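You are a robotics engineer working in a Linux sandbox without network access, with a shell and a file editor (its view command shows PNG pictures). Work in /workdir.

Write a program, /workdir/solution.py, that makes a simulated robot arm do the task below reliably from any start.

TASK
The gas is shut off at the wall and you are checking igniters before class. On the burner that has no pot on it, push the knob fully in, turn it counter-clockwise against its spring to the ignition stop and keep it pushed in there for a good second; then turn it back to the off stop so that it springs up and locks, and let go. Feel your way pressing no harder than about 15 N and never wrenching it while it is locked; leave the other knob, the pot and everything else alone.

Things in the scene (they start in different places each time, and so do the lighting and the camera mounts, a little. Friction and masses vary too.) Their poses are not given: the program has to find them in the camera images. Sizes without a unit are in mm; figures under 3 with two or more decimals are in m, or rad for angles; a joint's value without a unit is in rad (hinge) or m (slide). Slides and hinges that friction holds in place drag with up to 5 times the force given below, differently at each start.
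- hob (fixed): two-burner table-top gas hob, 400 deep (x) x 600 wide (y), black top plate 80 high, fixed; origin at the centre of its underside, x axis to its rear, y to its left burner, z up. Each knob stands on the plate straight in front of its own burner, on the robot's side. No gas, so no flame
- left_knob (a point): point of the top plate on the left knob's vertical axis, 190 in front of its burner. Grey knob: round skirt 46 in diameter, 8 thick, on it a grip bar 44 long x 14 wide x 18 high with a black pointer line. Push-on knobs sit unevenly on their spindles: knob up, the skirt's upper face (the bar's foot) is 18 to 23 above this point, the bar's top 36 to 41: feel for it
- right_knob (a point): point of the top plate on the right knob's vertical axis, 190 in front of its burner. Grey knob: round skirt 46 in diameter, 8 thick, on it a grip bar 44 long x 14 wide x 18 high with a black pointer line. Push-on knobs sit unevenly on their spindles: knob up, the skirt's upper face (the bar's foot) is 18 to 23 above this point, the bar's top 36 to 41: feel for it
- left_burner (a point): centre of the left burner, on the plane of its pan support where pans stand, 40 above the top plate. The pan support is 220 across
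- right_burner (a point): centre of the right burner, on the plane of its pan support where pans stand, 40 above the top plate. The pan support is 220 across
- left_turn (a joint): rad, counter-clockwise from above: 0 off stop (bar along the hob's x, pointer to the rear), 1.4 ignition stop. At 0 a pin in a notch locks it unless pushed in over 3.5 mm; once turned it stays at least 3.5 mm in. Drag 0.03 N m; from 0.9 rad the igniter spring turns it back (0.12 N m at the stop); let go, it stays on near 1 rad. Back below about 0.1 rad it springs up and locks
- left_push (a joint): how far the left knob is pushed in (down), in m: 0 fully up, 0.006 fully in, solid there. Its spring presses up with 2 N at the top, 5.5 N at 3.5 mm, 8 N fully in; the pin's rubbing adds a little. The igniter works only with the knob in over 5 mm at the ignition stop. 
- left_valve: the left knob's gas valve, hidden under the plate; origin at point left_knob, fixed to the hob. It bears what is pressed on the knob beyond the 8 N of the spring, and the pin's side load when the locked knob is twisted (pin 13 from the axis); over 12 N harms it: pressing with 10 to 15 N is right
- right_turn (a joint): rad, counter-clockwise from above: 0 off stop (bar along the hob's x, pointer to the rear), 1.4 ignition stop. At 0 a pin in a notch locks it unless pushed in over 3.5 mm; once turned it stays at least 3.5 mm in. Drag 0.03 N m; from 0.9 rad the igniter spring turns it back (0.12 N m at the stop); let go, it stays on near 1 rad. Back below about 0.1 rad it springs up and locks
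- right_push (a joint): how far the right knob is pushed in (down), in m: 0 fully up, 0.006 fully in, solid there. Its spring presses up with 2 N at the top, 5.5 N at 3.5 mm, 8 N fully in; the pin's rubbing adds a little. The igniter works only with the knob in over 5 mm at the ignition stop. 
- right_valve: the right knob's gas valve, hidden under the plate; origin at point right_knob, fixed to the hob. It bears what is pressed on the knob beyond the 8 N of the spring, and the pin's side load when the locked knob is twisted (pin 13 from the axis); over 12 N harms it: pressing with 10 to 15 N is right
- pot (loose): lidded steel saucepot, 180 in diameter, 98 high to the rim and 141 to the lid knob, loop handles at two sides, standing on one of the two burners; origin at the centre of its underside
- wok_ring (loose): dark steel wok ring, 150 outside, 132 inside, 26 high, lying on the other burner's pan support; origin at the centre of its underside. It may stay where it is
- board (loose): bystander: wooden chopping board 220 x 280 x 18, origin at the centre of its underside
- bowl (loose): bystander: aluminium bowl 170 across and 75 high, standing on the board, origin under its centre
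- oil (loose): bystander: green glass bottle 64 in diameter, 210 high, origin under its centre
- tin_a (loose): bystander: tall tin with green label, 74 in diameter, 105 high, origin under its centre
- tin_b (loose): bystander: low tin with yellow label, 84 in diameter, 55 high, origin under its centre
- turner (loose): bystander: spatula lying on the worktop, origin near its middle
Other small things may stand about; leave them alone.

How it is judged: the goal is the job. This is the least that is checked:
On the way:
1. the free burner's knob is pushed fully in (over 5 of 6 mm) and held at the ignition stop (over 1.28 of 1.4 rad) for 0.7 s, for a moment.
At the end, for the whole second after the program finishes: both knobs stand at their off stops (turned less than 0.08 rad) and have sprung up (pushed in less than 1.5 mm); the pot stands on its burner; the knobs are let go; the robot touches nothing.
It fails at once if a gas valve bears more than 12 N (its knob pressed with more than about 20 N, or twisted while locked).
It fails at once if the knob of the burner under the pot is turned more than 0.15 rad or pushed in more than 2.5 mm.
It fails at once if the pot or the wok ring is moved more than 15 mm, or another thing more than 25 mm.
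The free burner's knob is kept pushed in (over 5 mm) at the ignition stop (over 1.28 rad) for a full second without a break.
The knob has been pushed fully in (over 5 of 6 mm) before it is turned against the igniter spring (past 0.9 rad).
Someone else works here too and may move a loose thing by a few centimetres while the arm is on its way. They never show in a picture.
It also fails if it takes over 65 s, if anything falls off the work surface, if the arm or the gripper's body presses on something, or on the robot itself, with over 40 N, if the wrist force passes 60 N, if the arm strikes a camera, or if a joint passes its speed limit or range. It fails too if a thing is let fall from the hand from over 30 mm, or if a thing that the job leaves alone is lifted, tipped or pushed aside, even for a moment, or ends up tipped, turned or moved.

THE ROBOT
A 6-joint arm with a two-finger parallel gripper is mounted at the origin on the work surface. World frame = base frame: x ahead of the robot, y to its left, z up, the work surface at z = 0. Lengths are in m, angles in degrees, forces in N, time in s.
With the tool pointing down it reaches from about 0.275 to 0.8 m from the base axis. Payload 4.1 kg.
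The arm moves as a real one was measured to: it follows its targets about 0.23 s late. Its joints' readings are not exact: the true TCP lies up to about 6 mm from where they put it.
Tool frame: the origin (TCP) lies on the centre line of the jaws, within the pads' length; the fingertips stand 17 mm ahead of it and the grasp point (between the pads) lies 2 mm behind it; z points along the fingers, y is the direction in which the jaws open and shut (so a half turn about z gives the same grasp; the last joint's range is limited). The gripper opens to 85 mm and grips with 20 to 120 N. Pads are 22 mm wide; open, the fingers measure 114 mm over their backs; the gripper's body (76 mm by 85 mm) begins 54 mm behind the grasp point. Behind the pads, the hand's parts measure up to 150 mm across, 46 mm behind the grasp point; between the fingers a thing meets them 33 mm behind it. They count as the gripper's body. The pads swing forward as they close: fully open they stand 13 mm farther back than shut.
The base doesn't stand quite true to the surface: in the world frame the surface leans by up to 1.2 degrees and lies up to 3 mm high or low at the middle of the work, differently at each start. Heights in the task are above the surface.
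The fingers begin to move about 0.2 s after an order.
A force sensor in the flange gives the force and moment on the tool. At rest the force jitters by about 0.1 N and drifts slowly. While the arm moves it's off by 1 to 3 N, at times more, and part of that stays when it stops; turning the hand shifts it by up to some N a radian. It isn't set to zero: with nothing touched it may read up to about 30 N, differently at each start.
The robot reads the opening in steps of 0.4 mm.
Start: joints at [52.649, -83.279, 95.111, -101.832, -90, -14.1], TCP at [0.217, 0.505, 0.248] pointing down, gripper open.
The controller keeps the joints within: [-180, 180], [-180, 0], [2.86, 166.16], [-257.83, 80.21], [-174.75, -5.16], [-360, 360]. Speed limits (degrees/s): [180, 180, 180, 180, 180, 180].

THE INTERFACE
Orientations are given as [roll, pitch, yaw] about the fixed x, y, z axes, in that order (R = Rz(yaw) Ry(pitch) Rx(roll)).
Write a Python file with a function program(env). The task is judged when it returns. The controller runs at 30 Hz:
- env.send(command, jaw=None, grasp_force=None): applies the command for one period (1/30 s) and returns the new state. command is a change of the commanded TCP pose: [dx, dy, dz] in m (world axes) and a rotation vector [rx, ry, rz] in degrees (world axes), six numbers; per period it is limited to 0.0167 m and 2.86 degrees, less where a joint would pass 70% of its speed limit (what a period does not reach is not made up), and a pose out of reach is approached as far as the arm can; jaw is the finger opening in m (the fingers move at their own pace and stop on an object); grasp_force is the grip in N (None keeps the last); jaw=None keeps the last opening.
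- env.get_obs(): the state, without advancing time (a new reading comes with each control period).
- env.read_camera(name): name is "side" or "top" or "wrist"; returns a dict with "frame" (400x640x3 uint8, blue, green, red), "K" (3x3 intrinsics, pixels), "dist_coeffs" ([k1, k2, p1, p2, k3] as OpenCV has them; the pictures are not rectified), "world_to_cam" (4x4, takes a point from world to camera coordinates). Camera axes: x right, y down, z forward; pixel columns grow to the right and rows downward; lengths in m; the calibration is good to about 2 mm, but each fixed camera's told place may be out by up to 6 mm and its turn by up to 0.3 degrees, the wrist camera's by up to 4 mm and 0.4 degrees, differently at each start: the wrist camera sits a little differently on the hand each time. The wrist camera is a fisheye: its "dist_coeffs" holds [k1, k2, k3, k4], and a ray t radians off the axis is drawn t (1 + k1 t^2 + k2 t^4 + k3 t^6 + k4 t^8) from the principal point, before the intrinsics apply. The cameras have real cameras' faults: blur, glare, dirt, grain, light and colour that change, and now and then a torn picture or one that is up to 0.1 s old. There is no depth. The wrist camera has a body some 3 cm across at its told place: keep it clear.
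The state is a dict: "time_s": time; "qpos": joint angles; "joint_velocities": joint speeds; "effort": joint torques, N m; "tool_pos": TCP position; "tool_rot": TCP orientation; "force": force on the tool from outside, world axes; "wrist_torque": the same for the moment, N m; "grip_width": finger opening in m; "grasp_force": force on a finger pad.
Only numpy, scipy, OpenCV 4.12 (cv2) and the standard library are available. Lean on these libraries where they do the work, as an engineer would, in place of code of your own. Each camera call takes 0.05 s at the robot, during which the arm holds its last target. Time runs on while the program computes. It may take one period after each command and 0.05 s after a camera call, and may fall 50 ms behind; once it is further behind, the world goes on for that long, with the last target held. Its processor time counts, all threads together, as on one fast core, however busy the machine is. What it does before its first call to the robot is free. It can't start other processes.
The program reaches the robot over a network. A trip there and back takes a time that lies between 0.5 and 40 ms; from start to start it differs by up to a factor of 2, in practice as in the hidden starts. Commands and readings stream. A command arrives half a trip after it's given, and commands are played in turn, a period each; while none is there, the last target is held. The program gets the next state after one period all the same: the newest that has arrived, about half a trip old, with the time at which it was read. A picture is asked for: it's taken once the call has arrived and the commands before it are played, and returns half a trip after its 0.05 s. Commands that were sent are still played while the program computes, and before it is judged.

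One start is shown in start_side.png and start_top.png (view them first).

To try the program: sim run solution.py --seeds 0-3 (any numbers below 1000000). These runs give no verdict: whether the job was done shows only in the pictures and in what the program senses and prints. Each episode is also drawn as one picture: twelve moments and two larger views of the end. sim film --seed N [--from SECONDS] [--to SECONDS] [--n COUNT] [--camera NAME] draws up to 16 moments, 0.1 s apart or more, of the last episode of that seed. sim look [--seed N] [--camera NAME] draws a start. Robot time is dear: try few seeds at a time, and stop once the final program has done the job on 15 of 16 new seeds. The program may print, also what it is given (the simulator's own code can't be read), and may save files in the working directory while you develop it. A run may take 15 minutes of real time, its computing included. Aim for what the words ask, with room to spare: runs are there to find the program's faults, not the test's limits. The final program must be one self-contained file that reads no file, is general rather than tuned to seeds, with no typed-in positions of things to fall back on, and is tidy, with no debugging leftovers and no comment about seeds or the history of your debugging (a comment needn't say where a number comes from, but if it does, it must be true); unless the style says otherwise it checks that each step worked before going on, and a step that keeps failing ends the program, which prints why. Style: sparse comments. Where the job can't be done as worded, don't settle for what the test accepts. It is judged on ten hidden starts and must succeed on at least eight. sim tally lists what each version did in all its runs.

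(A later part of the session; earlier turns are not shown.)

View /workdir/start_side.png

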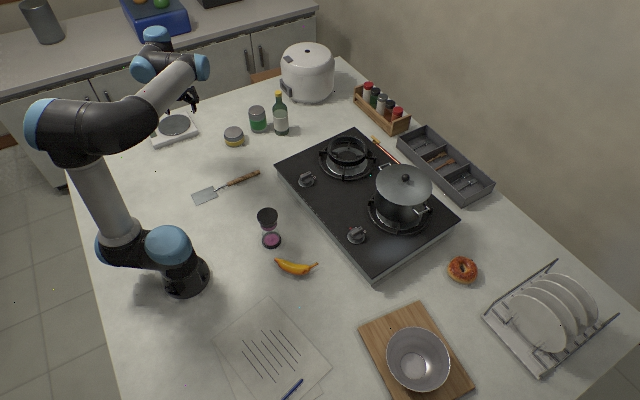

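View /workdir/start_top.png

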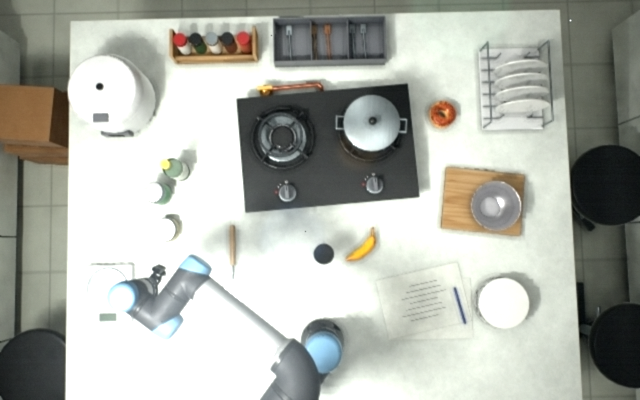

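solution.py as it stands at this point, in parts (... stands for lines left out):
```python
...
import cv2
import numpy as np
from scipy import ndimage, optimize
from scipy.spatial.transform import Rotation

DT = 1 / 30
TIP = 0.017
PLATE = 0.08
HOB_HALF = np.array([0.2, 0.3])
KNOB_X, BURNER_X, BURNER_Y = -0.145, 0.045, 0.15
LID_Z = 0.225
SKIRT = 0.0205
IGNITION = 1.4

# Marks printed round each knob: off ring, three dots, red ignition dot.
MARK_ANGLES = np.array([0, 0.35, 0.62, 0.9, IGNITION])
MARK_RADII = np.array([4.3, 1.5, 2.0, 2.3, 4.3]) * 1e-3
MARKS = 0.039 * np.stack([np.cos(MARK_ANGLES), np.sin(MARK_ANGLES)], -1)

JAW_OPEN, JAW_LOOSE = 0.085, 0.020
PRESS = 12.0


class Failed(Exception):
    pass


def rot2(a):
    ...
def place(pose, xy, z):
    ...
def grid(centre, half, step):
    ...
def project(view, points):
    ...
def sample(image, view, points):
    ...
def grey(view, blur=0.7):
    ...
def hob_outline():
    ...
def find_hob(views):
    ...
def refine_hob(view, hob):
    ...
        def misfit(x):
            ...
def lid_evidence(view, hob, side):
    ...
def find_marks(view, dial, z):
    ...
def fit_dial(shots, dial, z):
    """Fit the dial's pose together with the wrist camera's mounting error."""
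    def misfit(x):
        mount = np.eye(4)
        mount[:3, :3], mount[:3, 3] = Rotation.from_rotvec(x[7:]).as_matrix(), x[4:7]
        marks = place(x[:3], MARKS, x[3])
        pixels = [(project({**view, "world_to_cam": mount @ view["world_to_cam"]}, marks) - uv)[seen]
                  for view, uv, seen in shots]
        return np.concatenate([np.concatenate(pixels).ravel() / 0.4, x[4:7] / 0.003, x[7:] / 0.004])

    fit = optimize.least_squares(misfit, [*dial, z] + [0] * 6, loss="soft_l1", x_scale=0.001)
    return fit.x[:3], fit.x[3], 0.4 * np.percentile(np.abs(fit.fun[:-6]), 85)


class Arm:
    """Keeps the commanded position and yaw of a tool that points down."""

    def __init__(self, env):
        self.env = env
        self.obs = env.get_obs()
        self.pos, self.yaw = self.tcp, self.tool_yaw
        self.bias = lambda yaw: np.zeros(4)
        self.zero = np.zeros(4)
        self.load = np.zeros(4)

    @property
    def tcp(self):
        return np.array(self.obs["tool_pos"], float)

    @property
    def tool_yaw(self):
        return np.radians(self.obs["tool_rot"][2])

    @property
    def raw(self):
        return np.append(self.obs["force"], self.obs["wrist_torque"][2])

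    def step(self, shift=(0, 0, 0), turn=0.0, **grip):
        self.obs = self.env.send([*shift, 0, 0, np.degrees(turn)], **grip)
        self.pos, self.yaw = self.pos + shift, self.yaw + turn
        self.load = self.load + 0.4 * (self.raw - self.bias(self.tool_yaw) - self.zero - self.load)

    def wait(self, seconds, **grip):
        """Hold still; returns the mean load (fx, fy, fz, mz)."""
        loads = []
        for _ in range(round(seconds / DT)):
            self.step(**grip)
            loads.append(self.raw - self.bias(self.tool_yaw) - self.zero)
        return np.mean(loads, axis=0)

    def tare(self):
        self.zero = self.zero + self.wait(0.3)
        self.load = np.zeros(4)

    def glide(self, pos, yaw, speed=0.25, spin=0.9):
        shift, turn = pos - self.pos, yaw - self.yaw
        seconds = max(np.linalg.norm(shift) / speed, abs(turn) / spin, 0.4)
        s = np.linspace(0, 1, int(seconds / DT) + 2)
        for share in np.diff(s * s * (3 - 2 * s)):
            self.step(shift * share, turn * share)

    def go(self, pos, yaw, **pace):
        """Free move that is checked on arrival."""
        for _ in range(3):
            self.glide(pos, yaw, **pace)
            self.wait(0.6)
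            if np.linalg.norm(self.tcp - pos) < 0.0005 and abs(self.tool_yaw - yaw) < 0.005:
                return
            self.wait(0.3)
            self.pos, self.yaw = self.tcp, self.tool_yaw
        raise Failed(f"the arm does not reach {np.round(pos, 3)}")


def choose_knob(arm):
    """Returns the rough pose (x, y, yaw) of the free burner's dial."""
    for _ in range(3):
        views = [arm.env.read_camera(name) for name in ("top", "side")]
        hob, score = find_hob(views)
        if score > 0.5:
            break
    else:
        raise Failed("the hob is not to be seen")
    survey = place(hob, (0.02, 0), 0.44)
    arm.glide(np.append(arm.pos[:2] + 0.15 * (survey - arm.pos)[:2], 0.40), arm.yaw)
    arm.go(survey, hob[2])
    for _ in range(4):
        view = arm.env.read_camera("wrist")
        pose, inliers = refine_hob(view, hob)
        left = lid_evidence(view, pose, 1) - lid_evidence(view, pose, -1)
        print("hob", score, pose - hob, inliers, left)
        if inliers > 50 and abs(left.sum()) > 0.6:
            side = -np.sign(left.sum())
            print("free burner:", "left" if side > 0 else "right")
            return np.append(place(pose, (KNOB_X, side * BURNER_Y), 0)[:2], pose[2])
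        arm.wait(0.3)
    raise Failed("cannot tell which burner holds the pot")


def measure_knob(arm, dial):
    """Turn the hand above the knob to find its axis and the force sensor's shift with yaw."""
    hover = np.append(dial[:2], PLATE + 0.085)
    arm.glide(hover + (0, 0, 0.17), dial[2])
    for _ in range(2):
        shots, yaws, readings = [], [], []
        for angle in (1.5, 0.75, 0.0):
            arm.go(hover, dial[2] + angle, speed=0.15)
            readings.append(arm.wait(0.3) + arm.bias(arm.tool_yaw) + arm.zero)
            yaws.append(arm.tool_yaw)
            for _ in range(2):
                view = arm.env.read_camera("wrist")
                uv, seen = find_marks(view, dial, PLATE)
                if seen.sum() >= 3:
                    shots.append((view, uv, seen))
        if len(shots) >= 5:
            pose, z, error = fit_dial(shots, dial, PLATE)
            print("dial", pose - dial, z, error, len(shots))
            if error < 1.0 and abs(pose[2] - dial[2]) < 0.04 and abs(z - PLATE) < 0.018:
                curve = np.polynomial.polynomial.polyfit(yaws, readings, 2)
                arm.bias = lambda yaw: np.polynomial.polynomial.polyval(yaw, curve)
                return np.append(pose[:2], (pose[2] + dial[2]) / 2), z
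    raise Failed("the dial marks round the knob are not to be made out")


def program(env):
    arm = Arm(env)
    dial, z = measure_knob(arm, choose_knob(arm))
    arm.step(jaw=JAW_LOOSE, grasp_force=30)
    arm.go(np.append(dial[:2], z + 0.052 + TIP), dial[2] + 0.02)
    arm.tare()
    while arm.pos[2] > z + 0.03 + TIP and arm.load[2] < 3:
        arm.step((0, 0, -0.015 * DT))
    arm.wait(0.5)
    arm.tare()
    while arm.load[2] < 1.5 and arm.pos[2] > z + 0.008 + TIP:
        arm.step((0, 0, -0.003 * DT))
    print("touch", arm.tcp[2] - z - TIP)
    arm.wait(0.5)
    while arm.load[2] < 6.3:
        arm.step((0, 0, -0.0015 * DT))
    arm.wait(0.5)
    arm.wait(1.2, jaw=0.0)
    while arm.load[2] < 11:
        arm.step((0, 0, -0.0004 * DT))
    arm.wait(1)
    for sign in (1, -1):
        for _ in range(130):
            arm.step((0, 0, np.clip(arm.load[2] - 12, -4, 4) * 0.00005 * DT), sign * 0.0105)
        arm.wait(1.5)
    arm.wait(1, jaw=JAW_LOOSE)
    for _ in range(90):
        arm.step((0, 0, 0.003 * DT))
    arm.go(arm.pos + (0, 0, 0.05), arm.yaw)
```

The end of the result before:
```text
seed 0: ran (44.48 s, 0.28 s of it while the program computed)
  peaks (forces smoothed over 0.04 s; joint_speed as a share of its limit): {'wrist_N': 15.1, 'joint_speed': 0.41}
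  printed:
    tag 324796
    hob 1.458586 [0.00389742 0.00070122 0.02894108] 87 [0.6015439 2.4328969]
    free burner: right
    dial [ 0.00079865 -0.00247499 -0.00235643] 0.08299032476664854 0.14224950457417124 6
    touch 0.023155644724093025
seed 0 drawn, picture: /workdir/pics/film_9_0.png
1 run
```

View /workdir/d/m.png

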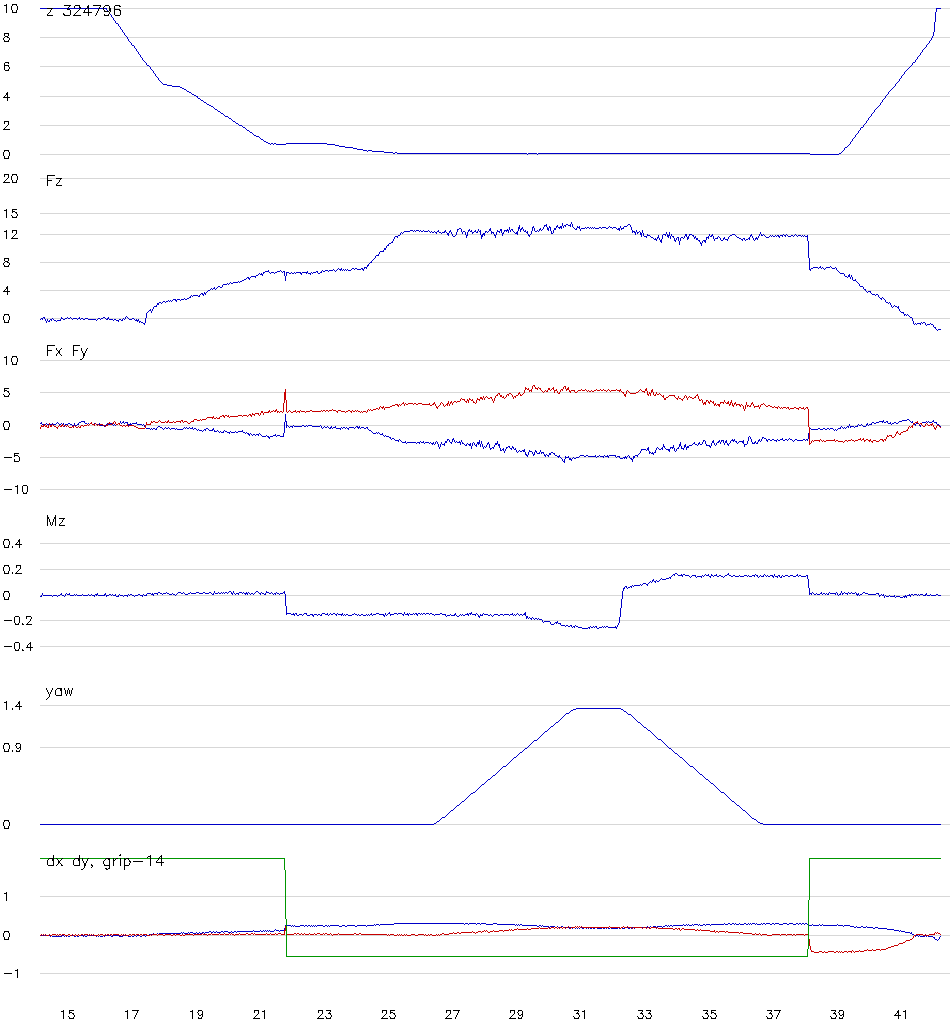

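```bash
cd /workdir; python3 - <<'E'
s=open('solution.py').read()
s=s[:s.index('def choose_knob')]
s=s.replace('''SKIRT = 0.0205
IGNITION = 1.4
''','''SKIRT_RANGE = (0.011, 0.031)
IGNITION = 1.4
''').replace('''JAW_OPEN, JAW_LOOSE = 0.085, 0.020
PRESS = 12.0
''','''JAW_OPEN, JAW_LOOSE, GRIP = 0.085, 0.020, 30
PRESS = 12.0
HOLD = 1.6
''').replace('''    @property
    def raw(self):
        return np.append(self.obs["force"], self.obs["wrist_torque"][2])
''','''    @property
    def time(self):
        return self.obs["time_s"]

    @property
    def raw(self):
        return np.append(self.obs["force"], self.obs["wrist_torque"][2])

    @property
    def net(self):
        return self.raw - self.bias(self.tool_yaw) - self.zero
''').replace("0.4 * (self.raw - self.bias(self.tool_yaw) - self.zero - self.load)","0.4 * (self.net - self.load)").replace("loads.append(self.raw - self.bias(self.tool_yaw) - self.zero)","loads.append(self.net)").replace("< 0.0005 and abs","< 0.001 and abs")
s=s.replace('''    def glide(self''','''    def comply(self, rise=0.0, turn=0.0):
        """One period at the given rates, giving way to side forces."""
        drift = np.clip(self.load[:2], -8, 8) * 0.00008
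        self.step(np.append(drift, rise) * DT, turn * DT)

    def glide(self''')
s+='''def choose_knob(arm):
    """Returns the rough pose (x, y, yaw) of the free burner's dial."""
    for _ in range(4):
        hob, score = find_hob([arm.env.read_camera(name) for name in ("top", "side")])
        if score > 0.5:
            break
    else:
        raise Failed("the hob is not to be seen")
    survey = place(hob, (-0.01, 0), 0.42)
    survey[:2] *= min(1, 0.68 / np.hypot(*survey[:2]))
    arm.glide(np.append(arm.pos[:2] + 0.15 * (survey - arm.pos)[:2], 0.38), arm.yaw)
    arm.go(survey, hob[2])
    for _ in range(5):
        view = arm.env.read_camera("wrist")
        pose, inliers = refine_hob(view, hob)
        lid_left = (lid_evidence(view, pose, 1) - lid_evidence(view, pose, -1)).sum()
        if inliers > 45 and abs(lid_left) > 0.7:
            side = -np.sign(lid_left)
            print(f"free burner: {'left' if side > 0 else 'right'} (evidence {abs(lid_left):.1f})")
            return np.append(place(pose, (KNOB_X, side * BURNER_Y), 0)[:2], pose[2])
        arm.wait(0.3)
    raise Failed("cannot tell which burner holds the pot")


def measure_knob(arm, dial):
    """Turn the hand above the knob to find its axis and the force sensor's shift with yaw."""
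    shots, yaws, readings = [], [], []
    arm.step(jaw=JAW_OPEN)
    for angle in (1.5, 0.75, 0.0):
        arm.go(place(dial, (0, 0), PLATE + 0.085), dial[2] + angle, speed=0.15)
        readings.append(arm.wait(0.3) + arm.bias(arm.tool_yaw) + arm.zero)
        yaws.append(arm.tool_yaw)
        for _ in range(4):
            view = arm.env.read_camera("wrist")
            uv, seen = find_marks(view, dial, PLATE)
            if seen.sum() >= 3:
                shots.append((view, uv, seen))
            if seen.all():
                break
    if len({view["world_to_cam"].round(1).tobytes() for view, _, _ in shots}) < 2:
        raise Failed("the marks round the knob are not to be made out")
    pose, z, error = fit_dial(shots, dial, PLATE)
    if error > 1.0 or abs(pose[2] - dial[2]) > 0.05 or abs(z - PLATE) > 0.018:
        raise Failed("the pictures of the knob do not agree")
    curve = np.polynomial.polynomial.polyfit(yaws, readings, 2)
    arm.bias = lambda yaw: np.polynomial.polynomial.polyval(yaw, curve)
    print(f"dial fitted to {error:.2f} px")
    return np.append(pose[:2], (pose[2] + dial[2]) / 2), z


def touch_skirt(arm, dial, plate):
    """Lower the fingertips, clear of the bar, on to the skirt; returns the TCP height there."""
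    low, high = plate + TIP + np.array(SKIRT_RANGE)
    arm.step(jaw=JAW_LOOSE, grasp_force=GRIP)
    # A little counter-clockwise, so that the grip never forces the knob against its off stop.
    arm.go(place(dial, (0, 0), high + 0.019), dial[2] + 0.015)
    arm.tare()
    while arm.pos[2] > high and arm.load[2] < 3:
        arm.step((0, 0, -0.012 * DT))
    arm.wait(0.4)
    if arm.wait(0.2)[2] > 2.2:
        raise Failed("the fingers met something above the skirt")
    arm.tare()
    touch = arm.tcp[2]
    while arm.load[2] < 4.5:
        if arm.tcp[2] < low - 0.003:
            raise Failed("the fingers found no skirt")
        arm.comply(-0.003)
        if arm.load[2] < 1.2:
            touch = arm.tcp[2]
    print(f"skirt felt {1000 * (touch - plate - TIP):.1f} mm above the plate")
    return touch


def press_home(arm):
    """Press until the knob stands solid; returns the TCP height there."""
    deadline = arm.time + 8
    while arm.load[2] < PRESS - 1.5:
        if arm.time > deadline:
            raise Failed("the knob does not come to a stop when pushed")
        arm.comply(-0.00015 * min(PRESS - arm.load[2], 6))
    arm.wait(0.2)
    return arm.tcp[2]


def take_knob(arm, dial, plate):
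    """Push the knob in, and only then grip its bar; returns the height at which it was touched."""
    touch = touch_skirt(arm, dial, plate)
    bottom = press_home(arm)
    if not 0.005 < touch - bottom < 0.009:
        raise Failed(f"the knob went in {1000 * (touch - bottom):.1f} mm, not 6")
    # The pads swing forward as they shut: make room for that, staying below the lock.
    arm.glide(arm.pos + (0, 0, 0.0006), arm.yaw)
    arm.wait(0.7, jaw=0.0)
    if not 0.011 < arm.obs["grip_width"] < 0.016:
        raise Failed("the fingers did not close on the bar")
    if press_home(arm) > bottom + 0.0009:
        raise Failed("the gripped knob does not go fully in")
    print(f"knob pushed in {1000 * (touch - bottom):.1f} mm")
    return touch


def keep_pressed(arm, seat, turn=0.0):
    """One period of pressing with PRESS, never straying far from the seated height."""
    rise = 0.00006 * np.clip(arm.load[2] - PRESS, -5, 5)
    offset = arm.pos[2] - seat
    if offset > 0.0005 and arm.load[2] < 15:
        rise = min(rise, 0)
    if offset < -0.0007:
        rise = max(rise, 0)
    arm.comply(rise, turn)


def turn_to_stop(arm, seat, stop, way):
    """Turn the pressed knob until a stop is felt near the yaw stop; returns whether it was."""
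    rate = 0.0
    while (left := way * (stop - arm.yaw) - 0.05) > 0:
        if abs(arm.load[3]) > 0.45:
            return False
        rate = min(rate + 0.04, 0.5, 0.05 + 3 * left)
        keep_pressed(arm, seat, way * rate)
    resistance = []
    while way * (arm.yaw - stop) < 0.07:
        keep_pressed(arm, seat, way * 0.04)
        resistance.append(-way * arm.load[3])
        if len(resistance) > 8 and resistance[-1] > np.median(resistance[:8]) + 0.07:
            # Take back part of what the arm still lags behind its target.
            arm.step(turn=-way * 0.006)
            return True
    return False


def ignite(arm, seat, off):
    if not turn_to_stop(arm, seat, off + IGNITION, 1):
        raise Failed("the ignition stop was not felt")
    loads = []
    for _ in range(round(HOLD / DT)):
        keep_pressed(arm, seat)
        loads.append(arm.load)
    force, moment = np.array(loads)[:, 2:].T
    print(f"held at {arm.tool_yaw - off:.3f} rad for {HOLD} s with {force.min():.1f} to "
          f"{force.max():.1f} N and up to {-moment.min():.2f} N m")
    if force.min() < 9:
        raise Failed("the knob was not kept pushed in")


def turn_off(arm, seat, off):
    if not turn_to_stop(arm, seat, off, -1):
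        raise Failed("the off stop was not felt")
    for _ in range(8):
        keep_pressed(arm, seat)
    print(f"off stop felt at {arm.tool_yaw - off:.3f} rad")


def let_up(arm, touch):
    """Loosen the grip and rise; returns whether the knob followed up through its lock."""
    arm.wait(0.6, jaw=JAW_LOOSE)
    arm.glide(np.append(arm.pos[:2], touch - 0.0017), arm.yaw, speed=0.004)
    arm.wait(0.4)
    borne = arm.wait(0.2)[2]
    arm.glide(np.append(arm.pos[:2], touch + 0.003), arm.yaw, speed=0.006)
    arm.wait(0.4)
    borne -= arm.wait(0.2)[2]
    print(f"the spring followed up with {borne:.1f} N")
    return borne > 1.2


def withdraw(arm, height):
    arm.wait(0.5, jaw=JAW_LOOSE)
    arm.glide(np.append(arm.pos[:2], arm.pos[2] + 0.008), arm.yaw, speed=0.02)
    arm.go(np.append(arm.pos[:2], height), arm.yaw, speed=0.1)


def check_igniter(arm):
    rough = choose_knob(arm)
    arm.glide(place(rough, (0, 0), PLATE + 0.25), rough[2])
    for last in (False, False, True):
        start = arm.time
        try:
            dial, plate = measure_knob(arm, rough)
            touch = take_knob(arm, dial, plate)
            break
        except Failed as why:
            withdraw(arm, PLATE + 0.085)
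            if last or arm.time > 26:
                raise
            print("trying again:", why)
    seat = arm.pos[2]
    try:
        try:
            ignite(arm, seat, dial[2])
        finally:
            turn_off(arm, seat, dial[2])
        if not let_up(arm, touch):
            raise Failed("the knob did not spring up")
    finally:
        withdraw(arm, PLATE + 0.12)


def program(env):
    try:
        check_igniter(Arm(env))
        print("igniter checked; the knob is off, locked and let go")
    except Failed as why:
        print("stopped:", why)
'''
s=s.replace("        start = arm.time\n","")
open('solution.py','w').write(s)
E
cat > t4.py <<'E'
from solution import *
import pickle,glob,os
for f in sorted(glob.glob('d/[gc]_*.pkl'),key=os.path.getmtime):
    d=pickle.load(open(f,'rb')); h,s=find_hob([d['top'][0],d['side'][0]]); v=d['wrist'][0]; p,n=refine_hob(v,h)
    e=[(lid_evidence(v,p+(a,b,0),1)-lid_evidence(v,p+(a,b,0),-1)) for a,b in [(0,0),(.035,0),(-.035,0),(0,.035),(0,-.035)]]
    print(round(s,2),n,e[0].round(2),np.sum(e,1).round(2))
E
python3 t4.py; cat solution.py wrap.txt > dev.py; sim run dev.py --seeds 8-9;  python3 plot.py 19662 306532
```

View /workdir/d/m.png

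```text
1.42 92 [0.49 1.67] [2.16 2.21 2.17 1.97 2.12]
1.13 113 [-0.89 -1.41] [-2.3  -2.38 -2.01 -1.62 -2.49]
1.4 96 [-0.39 -1.67] [-2.06 -1.68 -2.02 -2.1  -1.8 ]
1.45 90 [-1.05 -1.42] [-2.46 -2.08 -2.55 -2.16 -2.55]
1.54 134 [0.86 1.42] [2.28 2.14 1.79 2.73 1.96]
1.42 116 [0.77 1.38] [2.15 2.09 2.06 2.03 1.94]
1.46 99 [0.62 2.64] [3.26 2.83 3.14 3.12 3.01]
seed 8: ran (45.68 s, 0.28 s of it while the program computed)
  peaks (forces smoothed over 0.04 s; joint_speed as a share of its limit): {'wrist_N': 11.88, 'joint_speed': 0.41}
  printed:
    tag 19662
    free burner: left (evidence 2.3)
    dial fitted to 0.13 px
    skirt felt 20.4 mm above the plate
    knob pushed in 6.2 mm
    held at 1.429 rad for 1.6 s with 11.9 to 12.2 N and up to 0.38 N m
    off stop felt at -0.012 rad
    the spring followed up with 2.5 N
    igniter checked; the knob is off, locked and let go
seed 9: ran (44.43 s, 0.42 s of it while the program computed)
  peaks (forces smoothed over 0.04 s; joint_speed as a share of its limit): {'wrist_N': 12.52, 'joint_speed': 0.41}
  printed:
    tag 306532
    free burner: left (evidence 2.1)
    dial fitted to 0.08 px
    skirt felt 24.6 mm above the plate
    knob pushed in 6.3 mm
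    held at 1.427 rad for 1.6 s with 11.8 to 12.1 N and up to 0.36 N m
    off stop felt at -0.012 rad
    the spring followed up with 2.1 N
    igniter checked; the knob is off, locked and let go
seed 8 drawn, picture: /workdir/pics/film_11_8.png
seed 9 drawn, picture: /workdir/pics/film_11_9.png
2 run
```

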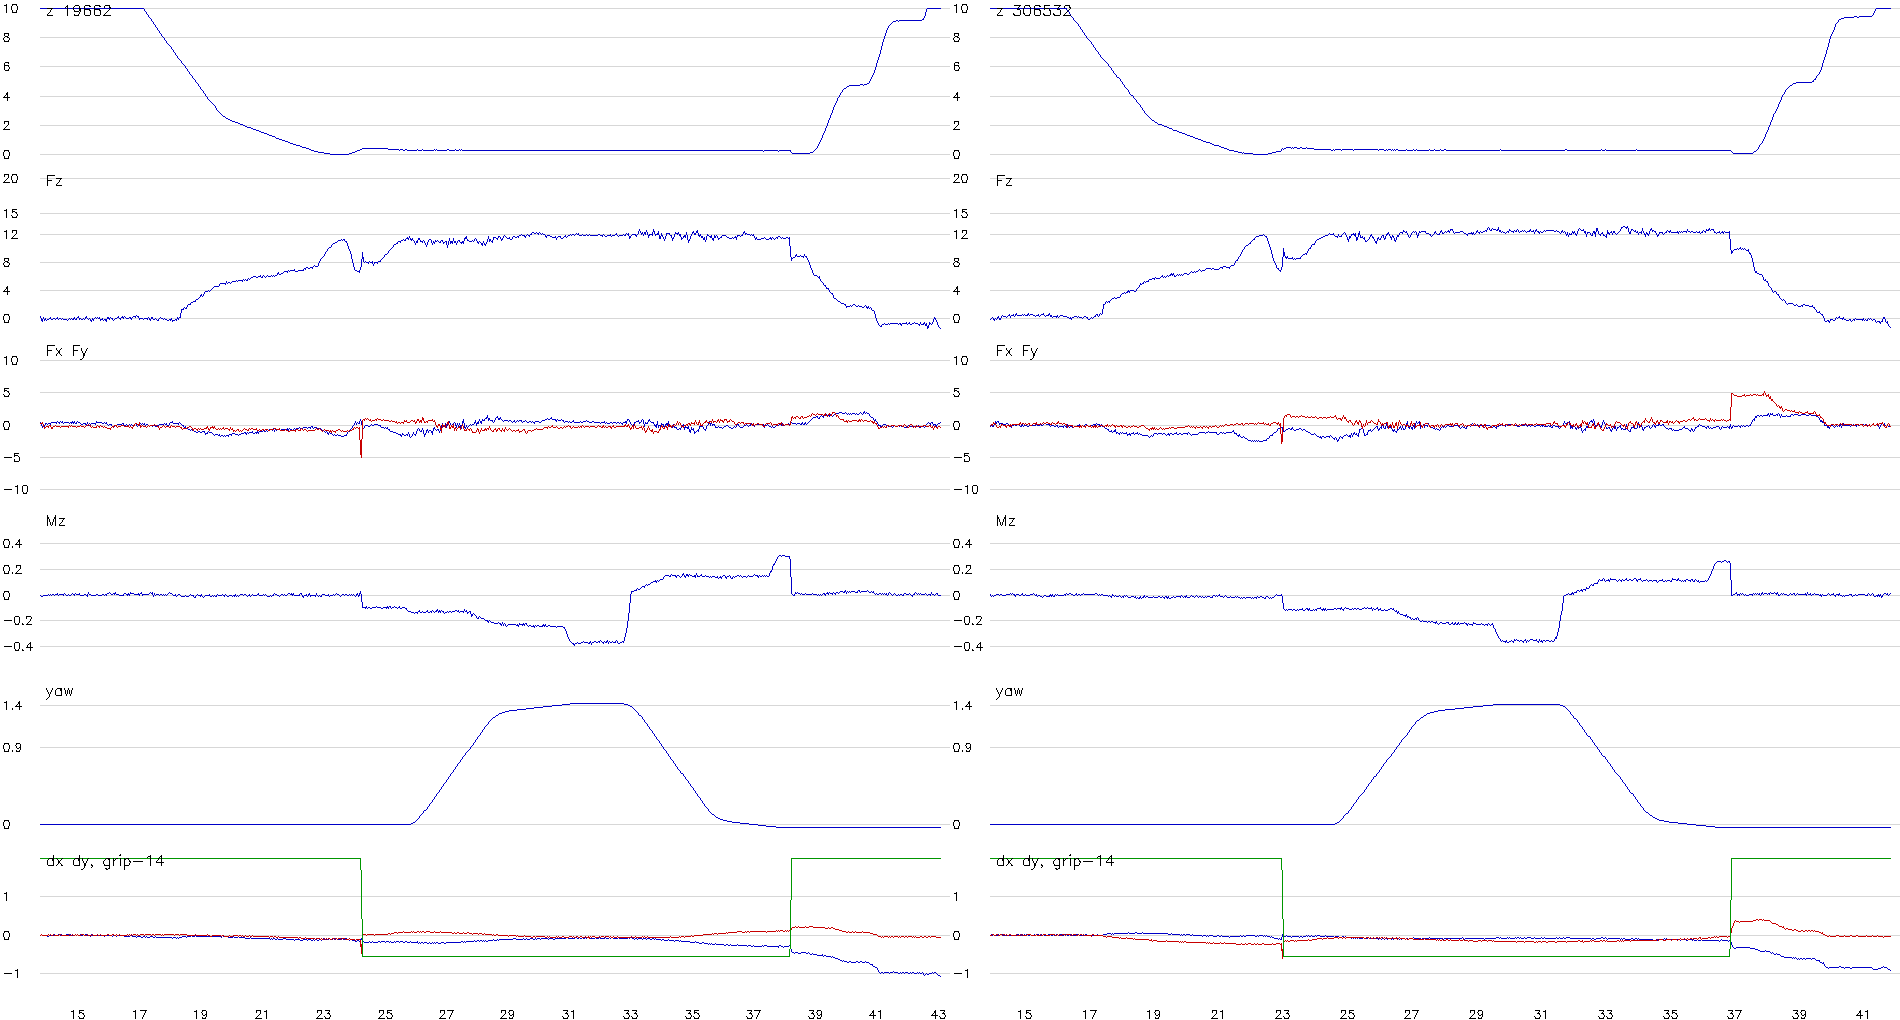

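```bash
cd /workdir; python3 - <<'E'
s=open('solution.py').read()
def rep(a,b):
    global s
    assert s.count(a)==1,a
    s=s.replace(a,b)
rep('''            if seen.sum() >= 3:
                shots.append((view, uv, seen))
            if seen.all():
                break
    if len({view["world_to_cam"].round(1).tobytes() for view, _, _ in shots}) < 2:
''','''            if seen.sum() >= 3:
                shots.append((view, uv, seen))
                break
    if len(shots) < 2:
''')
rep('''def take_knob(arm, dial, plate):
    """Push the knob in, and only then grip its bar; returns the height at which it was touched."""
    touch = touch_skirt(arm, dial, plate)
''','''def push_and_grip(arm, touch):
    """Push the knob in, and only then grip its bar; returns the seated height."""
''')
rep('''mm")
    return touch


def keep''','''mm")
    return arm.pos[2]


def keep''')
rep("(arm.yaw - stop) < 0.07","(arm.yaw - stop) < 0.09")
rep("-way * 0.006","-way * 0.01")
s=s[:s.index('def ignite')]+'''def ignite(arm, seat, off):
    if not turn_to_stop(arm, seat, off + IGNITION, 1):
        raise Failed("the ignition stop was not felt")
    deadline, held = arm.time + 3 * HOLD, []
    while len(held) < HOLD / DT:
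        if arm.time > deadline:
            raise Failed("the knob does not stay pushed in")
        keep_pressed(arm, seat)
        held = held + [arm.load[2]] if arm.load[2] > 9.5 else []
    print(f"held at {arm.tool_yaw - off:.3f} rad for {HOLD} s with {min(held):.1f} to {max(held):.1f} N")


def turn_off(arm, seat, off):
    if not turn_to_stop(arm, seat, off, -1):
        raise Failed("the off stop was not felt")
    # Unwind, so that no twist is left on the knob when it locks.
    for _ in range(20):
        keep_pressed(arm, seat, 0.12 * arm.load[3])
    print(f"off stop felt at {arm.tool_yaw - off:.3f} rad")


def let_up(arm, touch):
    """Loosen the grip and rise; returns whether the knob followed up through its lock."""
    arm.wait(0.5, jaw=JAW_LOOSE)
    forces = []
    for height, speed in ((touch - 0.002, 0.004), (touch + 0.002, 0.008)):
        arm.glide(np.append(arm.pos[:2], height), arm.yaw, speed=speed)
        arm.wait(0.4)
        forces.append(arm.wait(0.2)[2])
    print(f"the spring followed up with {forces[0] - forces[1]:.1f} N")
    return forces[0] - forces[1] > 1.0


def withdraw(arm, height):
    if arm.obs["grip_width"] < JAW_LOOSE - 0.002:
        arm.wait(0.5, jaw=JAW_LOOSE)
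    arm.glide(arm.pos + (0, 0, 0.008), arm.yaw, speed=0.02)
    arm.go(np.append(arm.pos[:2], height), arm.yaw, speed=0.1)


def take_knob(arm, rough):
    """Returns the off yaw and the heights of the untouched and of the seated knob."""
    while True:
        try:
            dial, plate = measure_knob(arm, rough)
            touch = touch_skirt(arm, dial, plate)
            return dial[2], touch, push_and_grip(arm, touch)
        except Failed as why:
            withdraw(arm, PLATE + 0.085)
            if arm.time > LAST_RETRY:
                raise
            print("trying again:", why)


def release_knob(arm, off, touch, seat):
    turn_off(arm, seat, off)
    if let_up(arm, touch):
        return
    print("trying again: the knob did not spring up")
    arm.glide(np.append(arm.pos[:2], touch - 0.004), off + 0.03, speed=0.004)
    turn_off(arm, push_and_grip(arm, touch), off)
    if not let_up(arm, touch):
        raise Failed("the knob does not spring up")


def check_igniter(arm):
    rough = choose_knob(arm)
    arm.glide(place(rough, (0, 0), PLATE + 0.25), rough[2])
    off, touch, seat = take_knob(arm, rough)
    try:
        try:
            ignite(arm, seat, off)
        finally:
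            release_knob(arm, off, touch, seat)
    finally:
        withdraw(arm, PLATE + 0.12)


'''+s[s.index('def program'):]
rep("HOLD = 1.6\n","HOLD = 1.6\nLAST_RETRY = 25.0\n")
open('solution.py','w').write(s)
E
cat solution.py wrap.txt > dev.py; sim run dev.py --seeds 10-13
```

View /workdir/pics/film_11_8.png

```text
seed 10: ran (43.11 s, 0.4 s of it while the program computed)
  peaks (forces smoothed over 0.04 s; joint_speed as a share of its limit): {'wrist_N': 11.78, 'joint_speed': 0.41}
  printed:
    tag 214456
    free burner: right (evidence 2.3)
    dial fitted to 0.12 px
    skirt felt 27.8 mm above the plate
    knob pushed in 6.3 mm
    held at 1.422 rad for 1.6 s with 11.5 to 11.9 N
    off stop felt at -0.002 rad
    the spring followed up with 2.2 N
    igniter checked; the knob is off, locked and let go
seed 11: ran (43.74 s, 0.62 s of it while the program computed)
  peaks (forces smoothed over 0.04 s; joint_speed as a share of its limit): {'wrist_N': 12.94, 'joint_speed': 0.41}
  printed:
    tag 470179
    free burner: left (evidence 2.5)
    dial fitted to 0.15 px
    skirt felt 22.8 mm above the plate
    knob pushed in 5.6 mm
    held at 1.423 rad for 1.6 s with 11.6 to 11.9 N
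    off stop felt at 0.005 rad
    the spring followed up with 3.6 N
    igniter checked; the knob is off, locked and let go
seed 12: ran (44.75 s, 0.42 s of it while the program computed)
  peaks (forces smoothed over 0.04 s; joint_speed as a share of its limit): {'wrist_N': 12.68, 'joint_speed': 0.41}
  printed:
    tag 276989
    free burner: right (evidence 2.2)
    dial fitted to 0.30 px
    skirt felt 20.8 mm above the plate
    knob pushed in 6.3 mm
    held at 1.430 rad for 1.6 s with 11.4 to 11.8 N
    off stop felt at 0.006 rad
    the spring followed up with 2.4 N
    igniter checked; the knob is off, locked and let go
seed 13: ran (44.23 s, 0.7 s of it while the program computed)
  peaks (forces smoothed over 0.04 s; joint_speed as a share of its limit): {'wrist_N': 12.2, 'joint_speed': 0.41}
  printed:
    tag 176143
    free burner: right (evidence 2.8)
    dial fitted to 0.05 px
    skirt felt 23.7 mm above the plate
    knob pushed in 6.2 mm
    held at 1.419 rad for 1.6 s with 11.7 to 11.9 N
    off stop felt at 0.003 rad
    the spring followed up with 2.4 N
    igniter checked; the knob is off, locked and let go
seed 10 drawn, picture: /workdir/pics/film_15_10.png
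seed 11 drawn, picture: /workdir/pics/film_15_11.png
seed 12 drawn, picture: /workdir/pics/film_15_12.png
seed 13 drawn, picture: /workdir/pics/film_15_13.png
4 run
```

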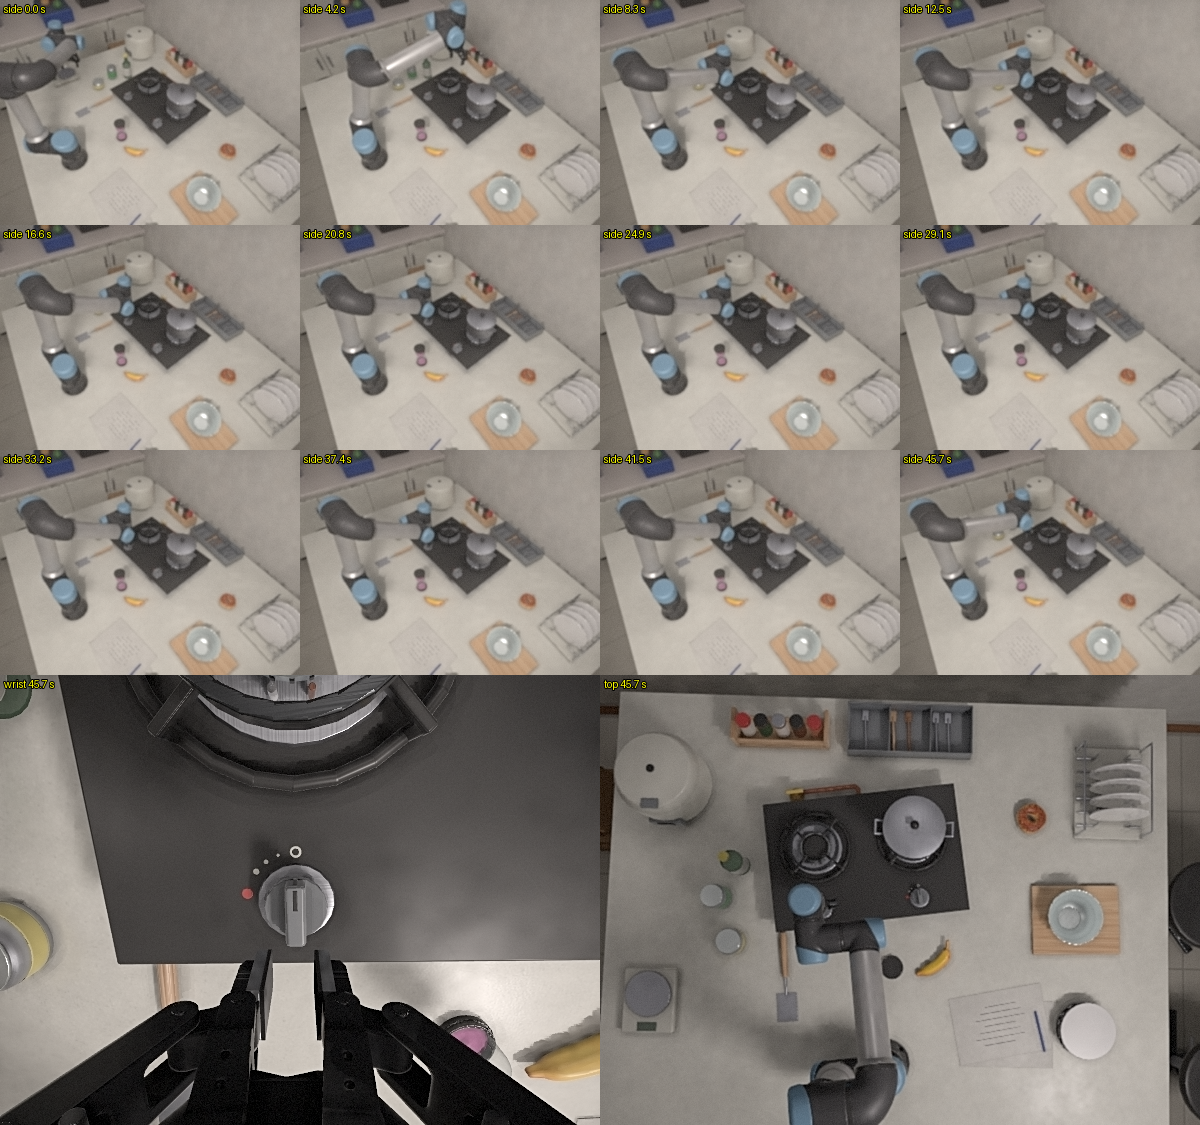

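```bash
cd /workdir; python3 plot.py 470179 276989; python3 -c "
import cv2,numpy as np,pickle
rows=[]
for t in (470179,276989):
    log,pics=pickle.load(open(f'd/r_{t}.pkl','rb')); print(len(pics))
    rows.append(np.hstack([p[2]['frame'] for p in pics[2:5]]))
cv2.imwrite('d/n.png',np.vstack(rows))"
```

View /workdir/d/m.png

View /workdir/d/n.png

```text
6
6
```

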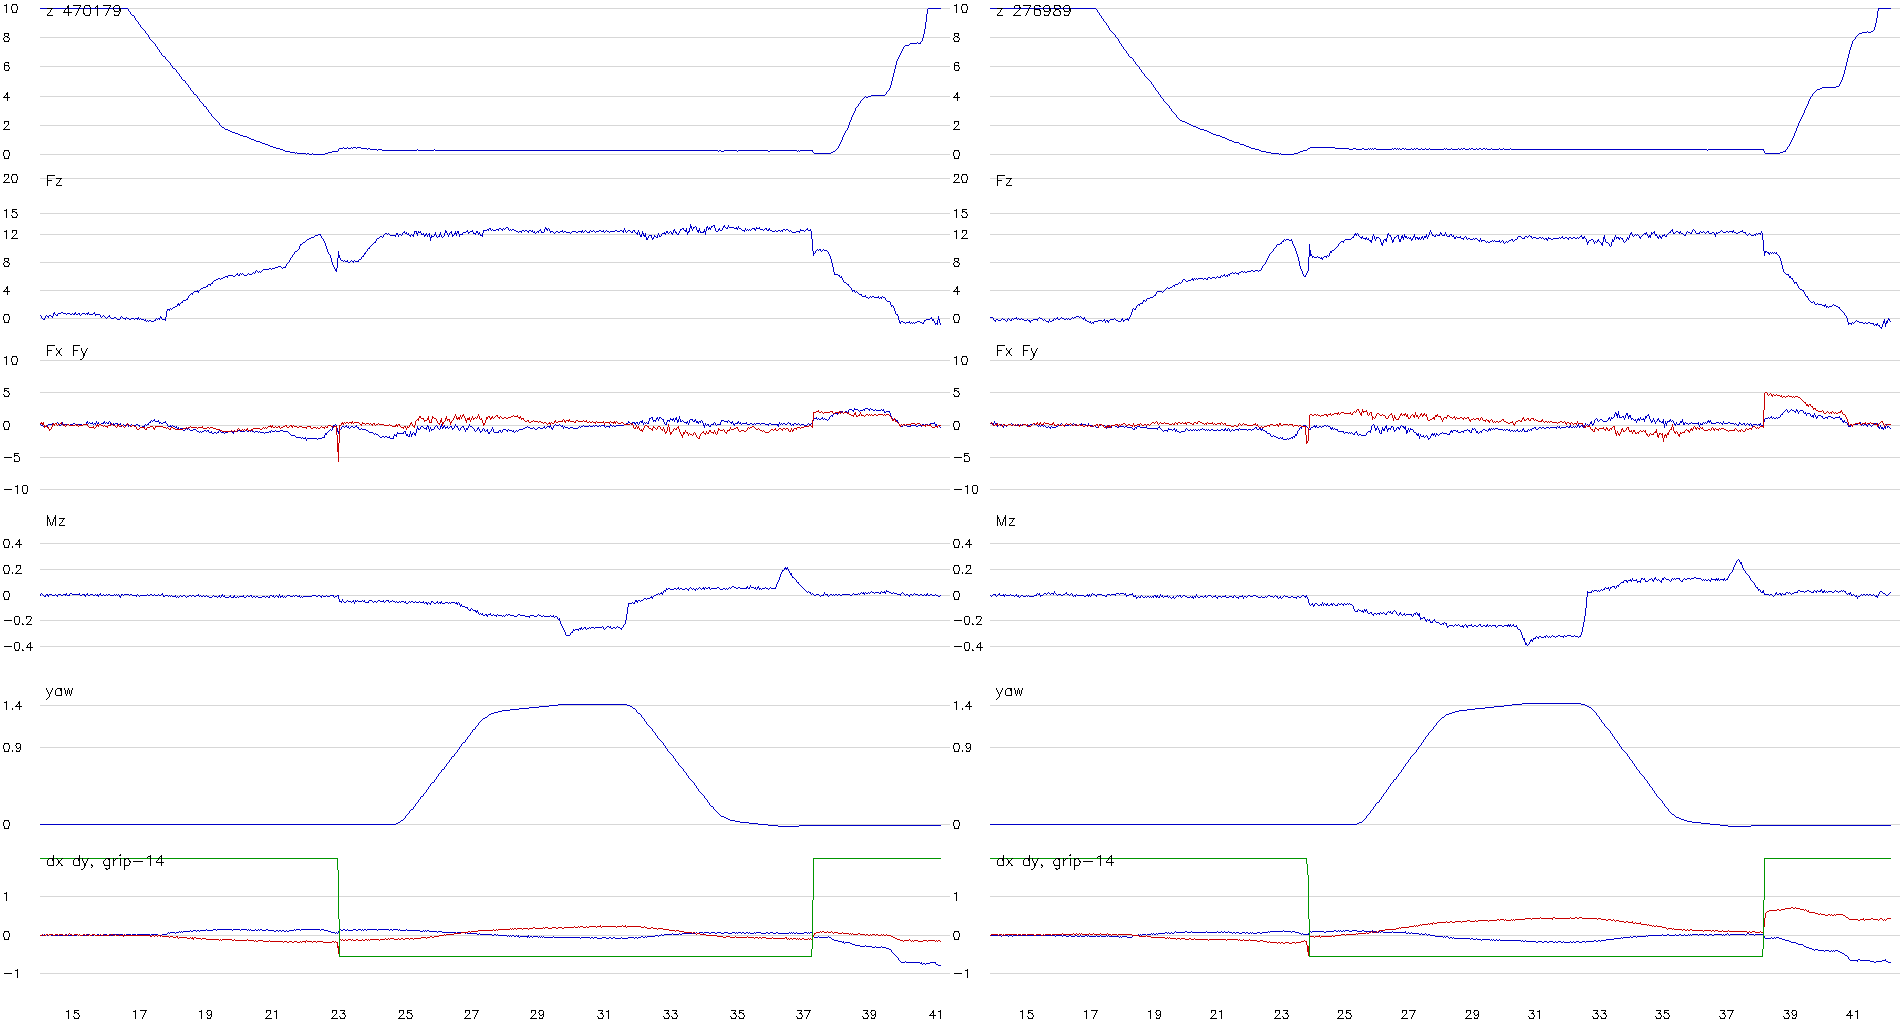

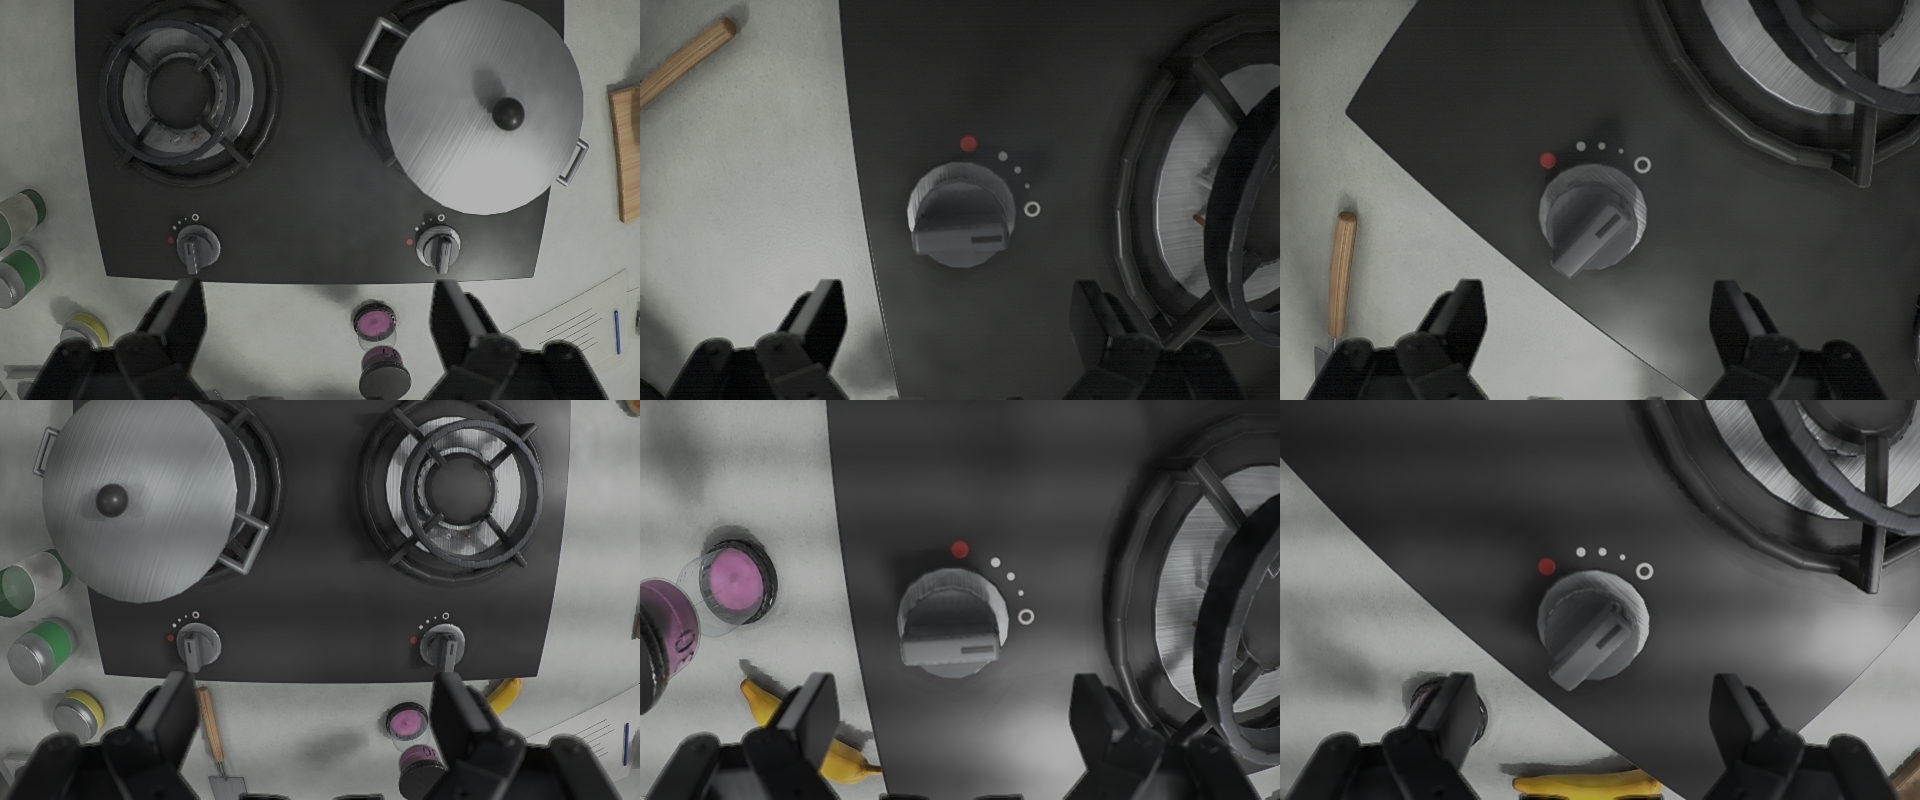

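```bash
cd /workdir; python3 - <<'E'
s=open('solution.py').read()
def rep(a,b):
    global s
    assert s.count(a)==1,a
    s=s.replace(a,b)
rep("MARKS = 0.039 *","MARKS = 0.0385 *")
rep('''    touch = arm.tcp[2]
    while arm.load[2] < 4.5:''','''    trace = [(arm.tcp[2], 0.0)]
    while arm.load[2] < 4.5:''')
rep('''        if arm.load[2] < 1.2:
            touch = arm.tcp[2]
''','''        trace.append((arm.tcp[2], arm.load[2]))
    heights, forces = np.array(trace).T
    free = max(1, (heights > heights[-1] + 0.0045).sum())
    touch = heights[forces < np.median(forces[:free][-15:]) + 0.7][-1]
''')
rep("if not 0.005 < touch - bottom < 0.009","if not 0.005 < touch - bottom < 0.0085")
open('solution.py','w').write(s)
E
cat solution.py > inj.py; cat >> inj.py <<'E'

_lu=let_up; _n=[0]
def let_up(arm,touch):
    _n[0]+=1
    return _lu(arm,touch) and _n[0]>1
E
cat solution.py > inj2.py; cat >> inj2.py <<'E'

_mk=measure_knob; _n=[0]
def measure_knob(arm,d):
    p,z=_mk(arm,d); _n[0]+=1
    if _n[0]==1: p=p+(0,0.008,0)
    return p,z
E
sim run inj.py --seeds 14; sim run inj2.py --seeds 15
```

```text
seed 14: ran (57.26 s, 0.19 s of it while the program computed)
  peaks (forces smoothed over 0.04 s; joint_speed as a share of its limit): {'wrist_N': 12.17, 'joint_speed': 0.41}
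  printed:
    free burner: left (evidence 2.6)
    dial fitted to 0.17 px
    skirt felt 22.7 mm above the plate
    knob pushed in 6.4 mm
    held at 1.427 rad for 1.6 s with 11.5 to 12.0 N
    off stop felt at 0.003 rad
    the spring followed up with 2.7 N
    trying again: the knob did not spring up
    knob pushed in 6.5 mm
    off stop felt at 0.022 rad
    the spring followed up with 2.8 N
    igniter checked; the knob is off, locked and let go
seed 14 drawn, picture: /workdir/pics/film_16_14.png
1 run
seed 15: ran (56.76 s, 0.28 s of it while the program computed)
  peaks (forces smoothed over 0.04 s; joint_speed as a share of its limit): {'wrist_N': 12.74, 'joint_speed': 0.41}
  printed:
    free burner: left (evidence 2.6)
    dial fitted to 0.10 px
    trying again: the fingers met something above the skirt
    dial fitted to 0.10 px
    skirt felt 21.3 mm above the plate
    knob pushed in 6.5 mm
    held at 1.420 rad for 1.6 s with 11.6 to 11.9 N
    off stop felt at -0.002 rad
    the spring followed up with 2.4 N
    igniter checked; the knob is off, locked and let go
seed 15 drawn, picture: /workdir/pics/film_17_15.png
1 run
```

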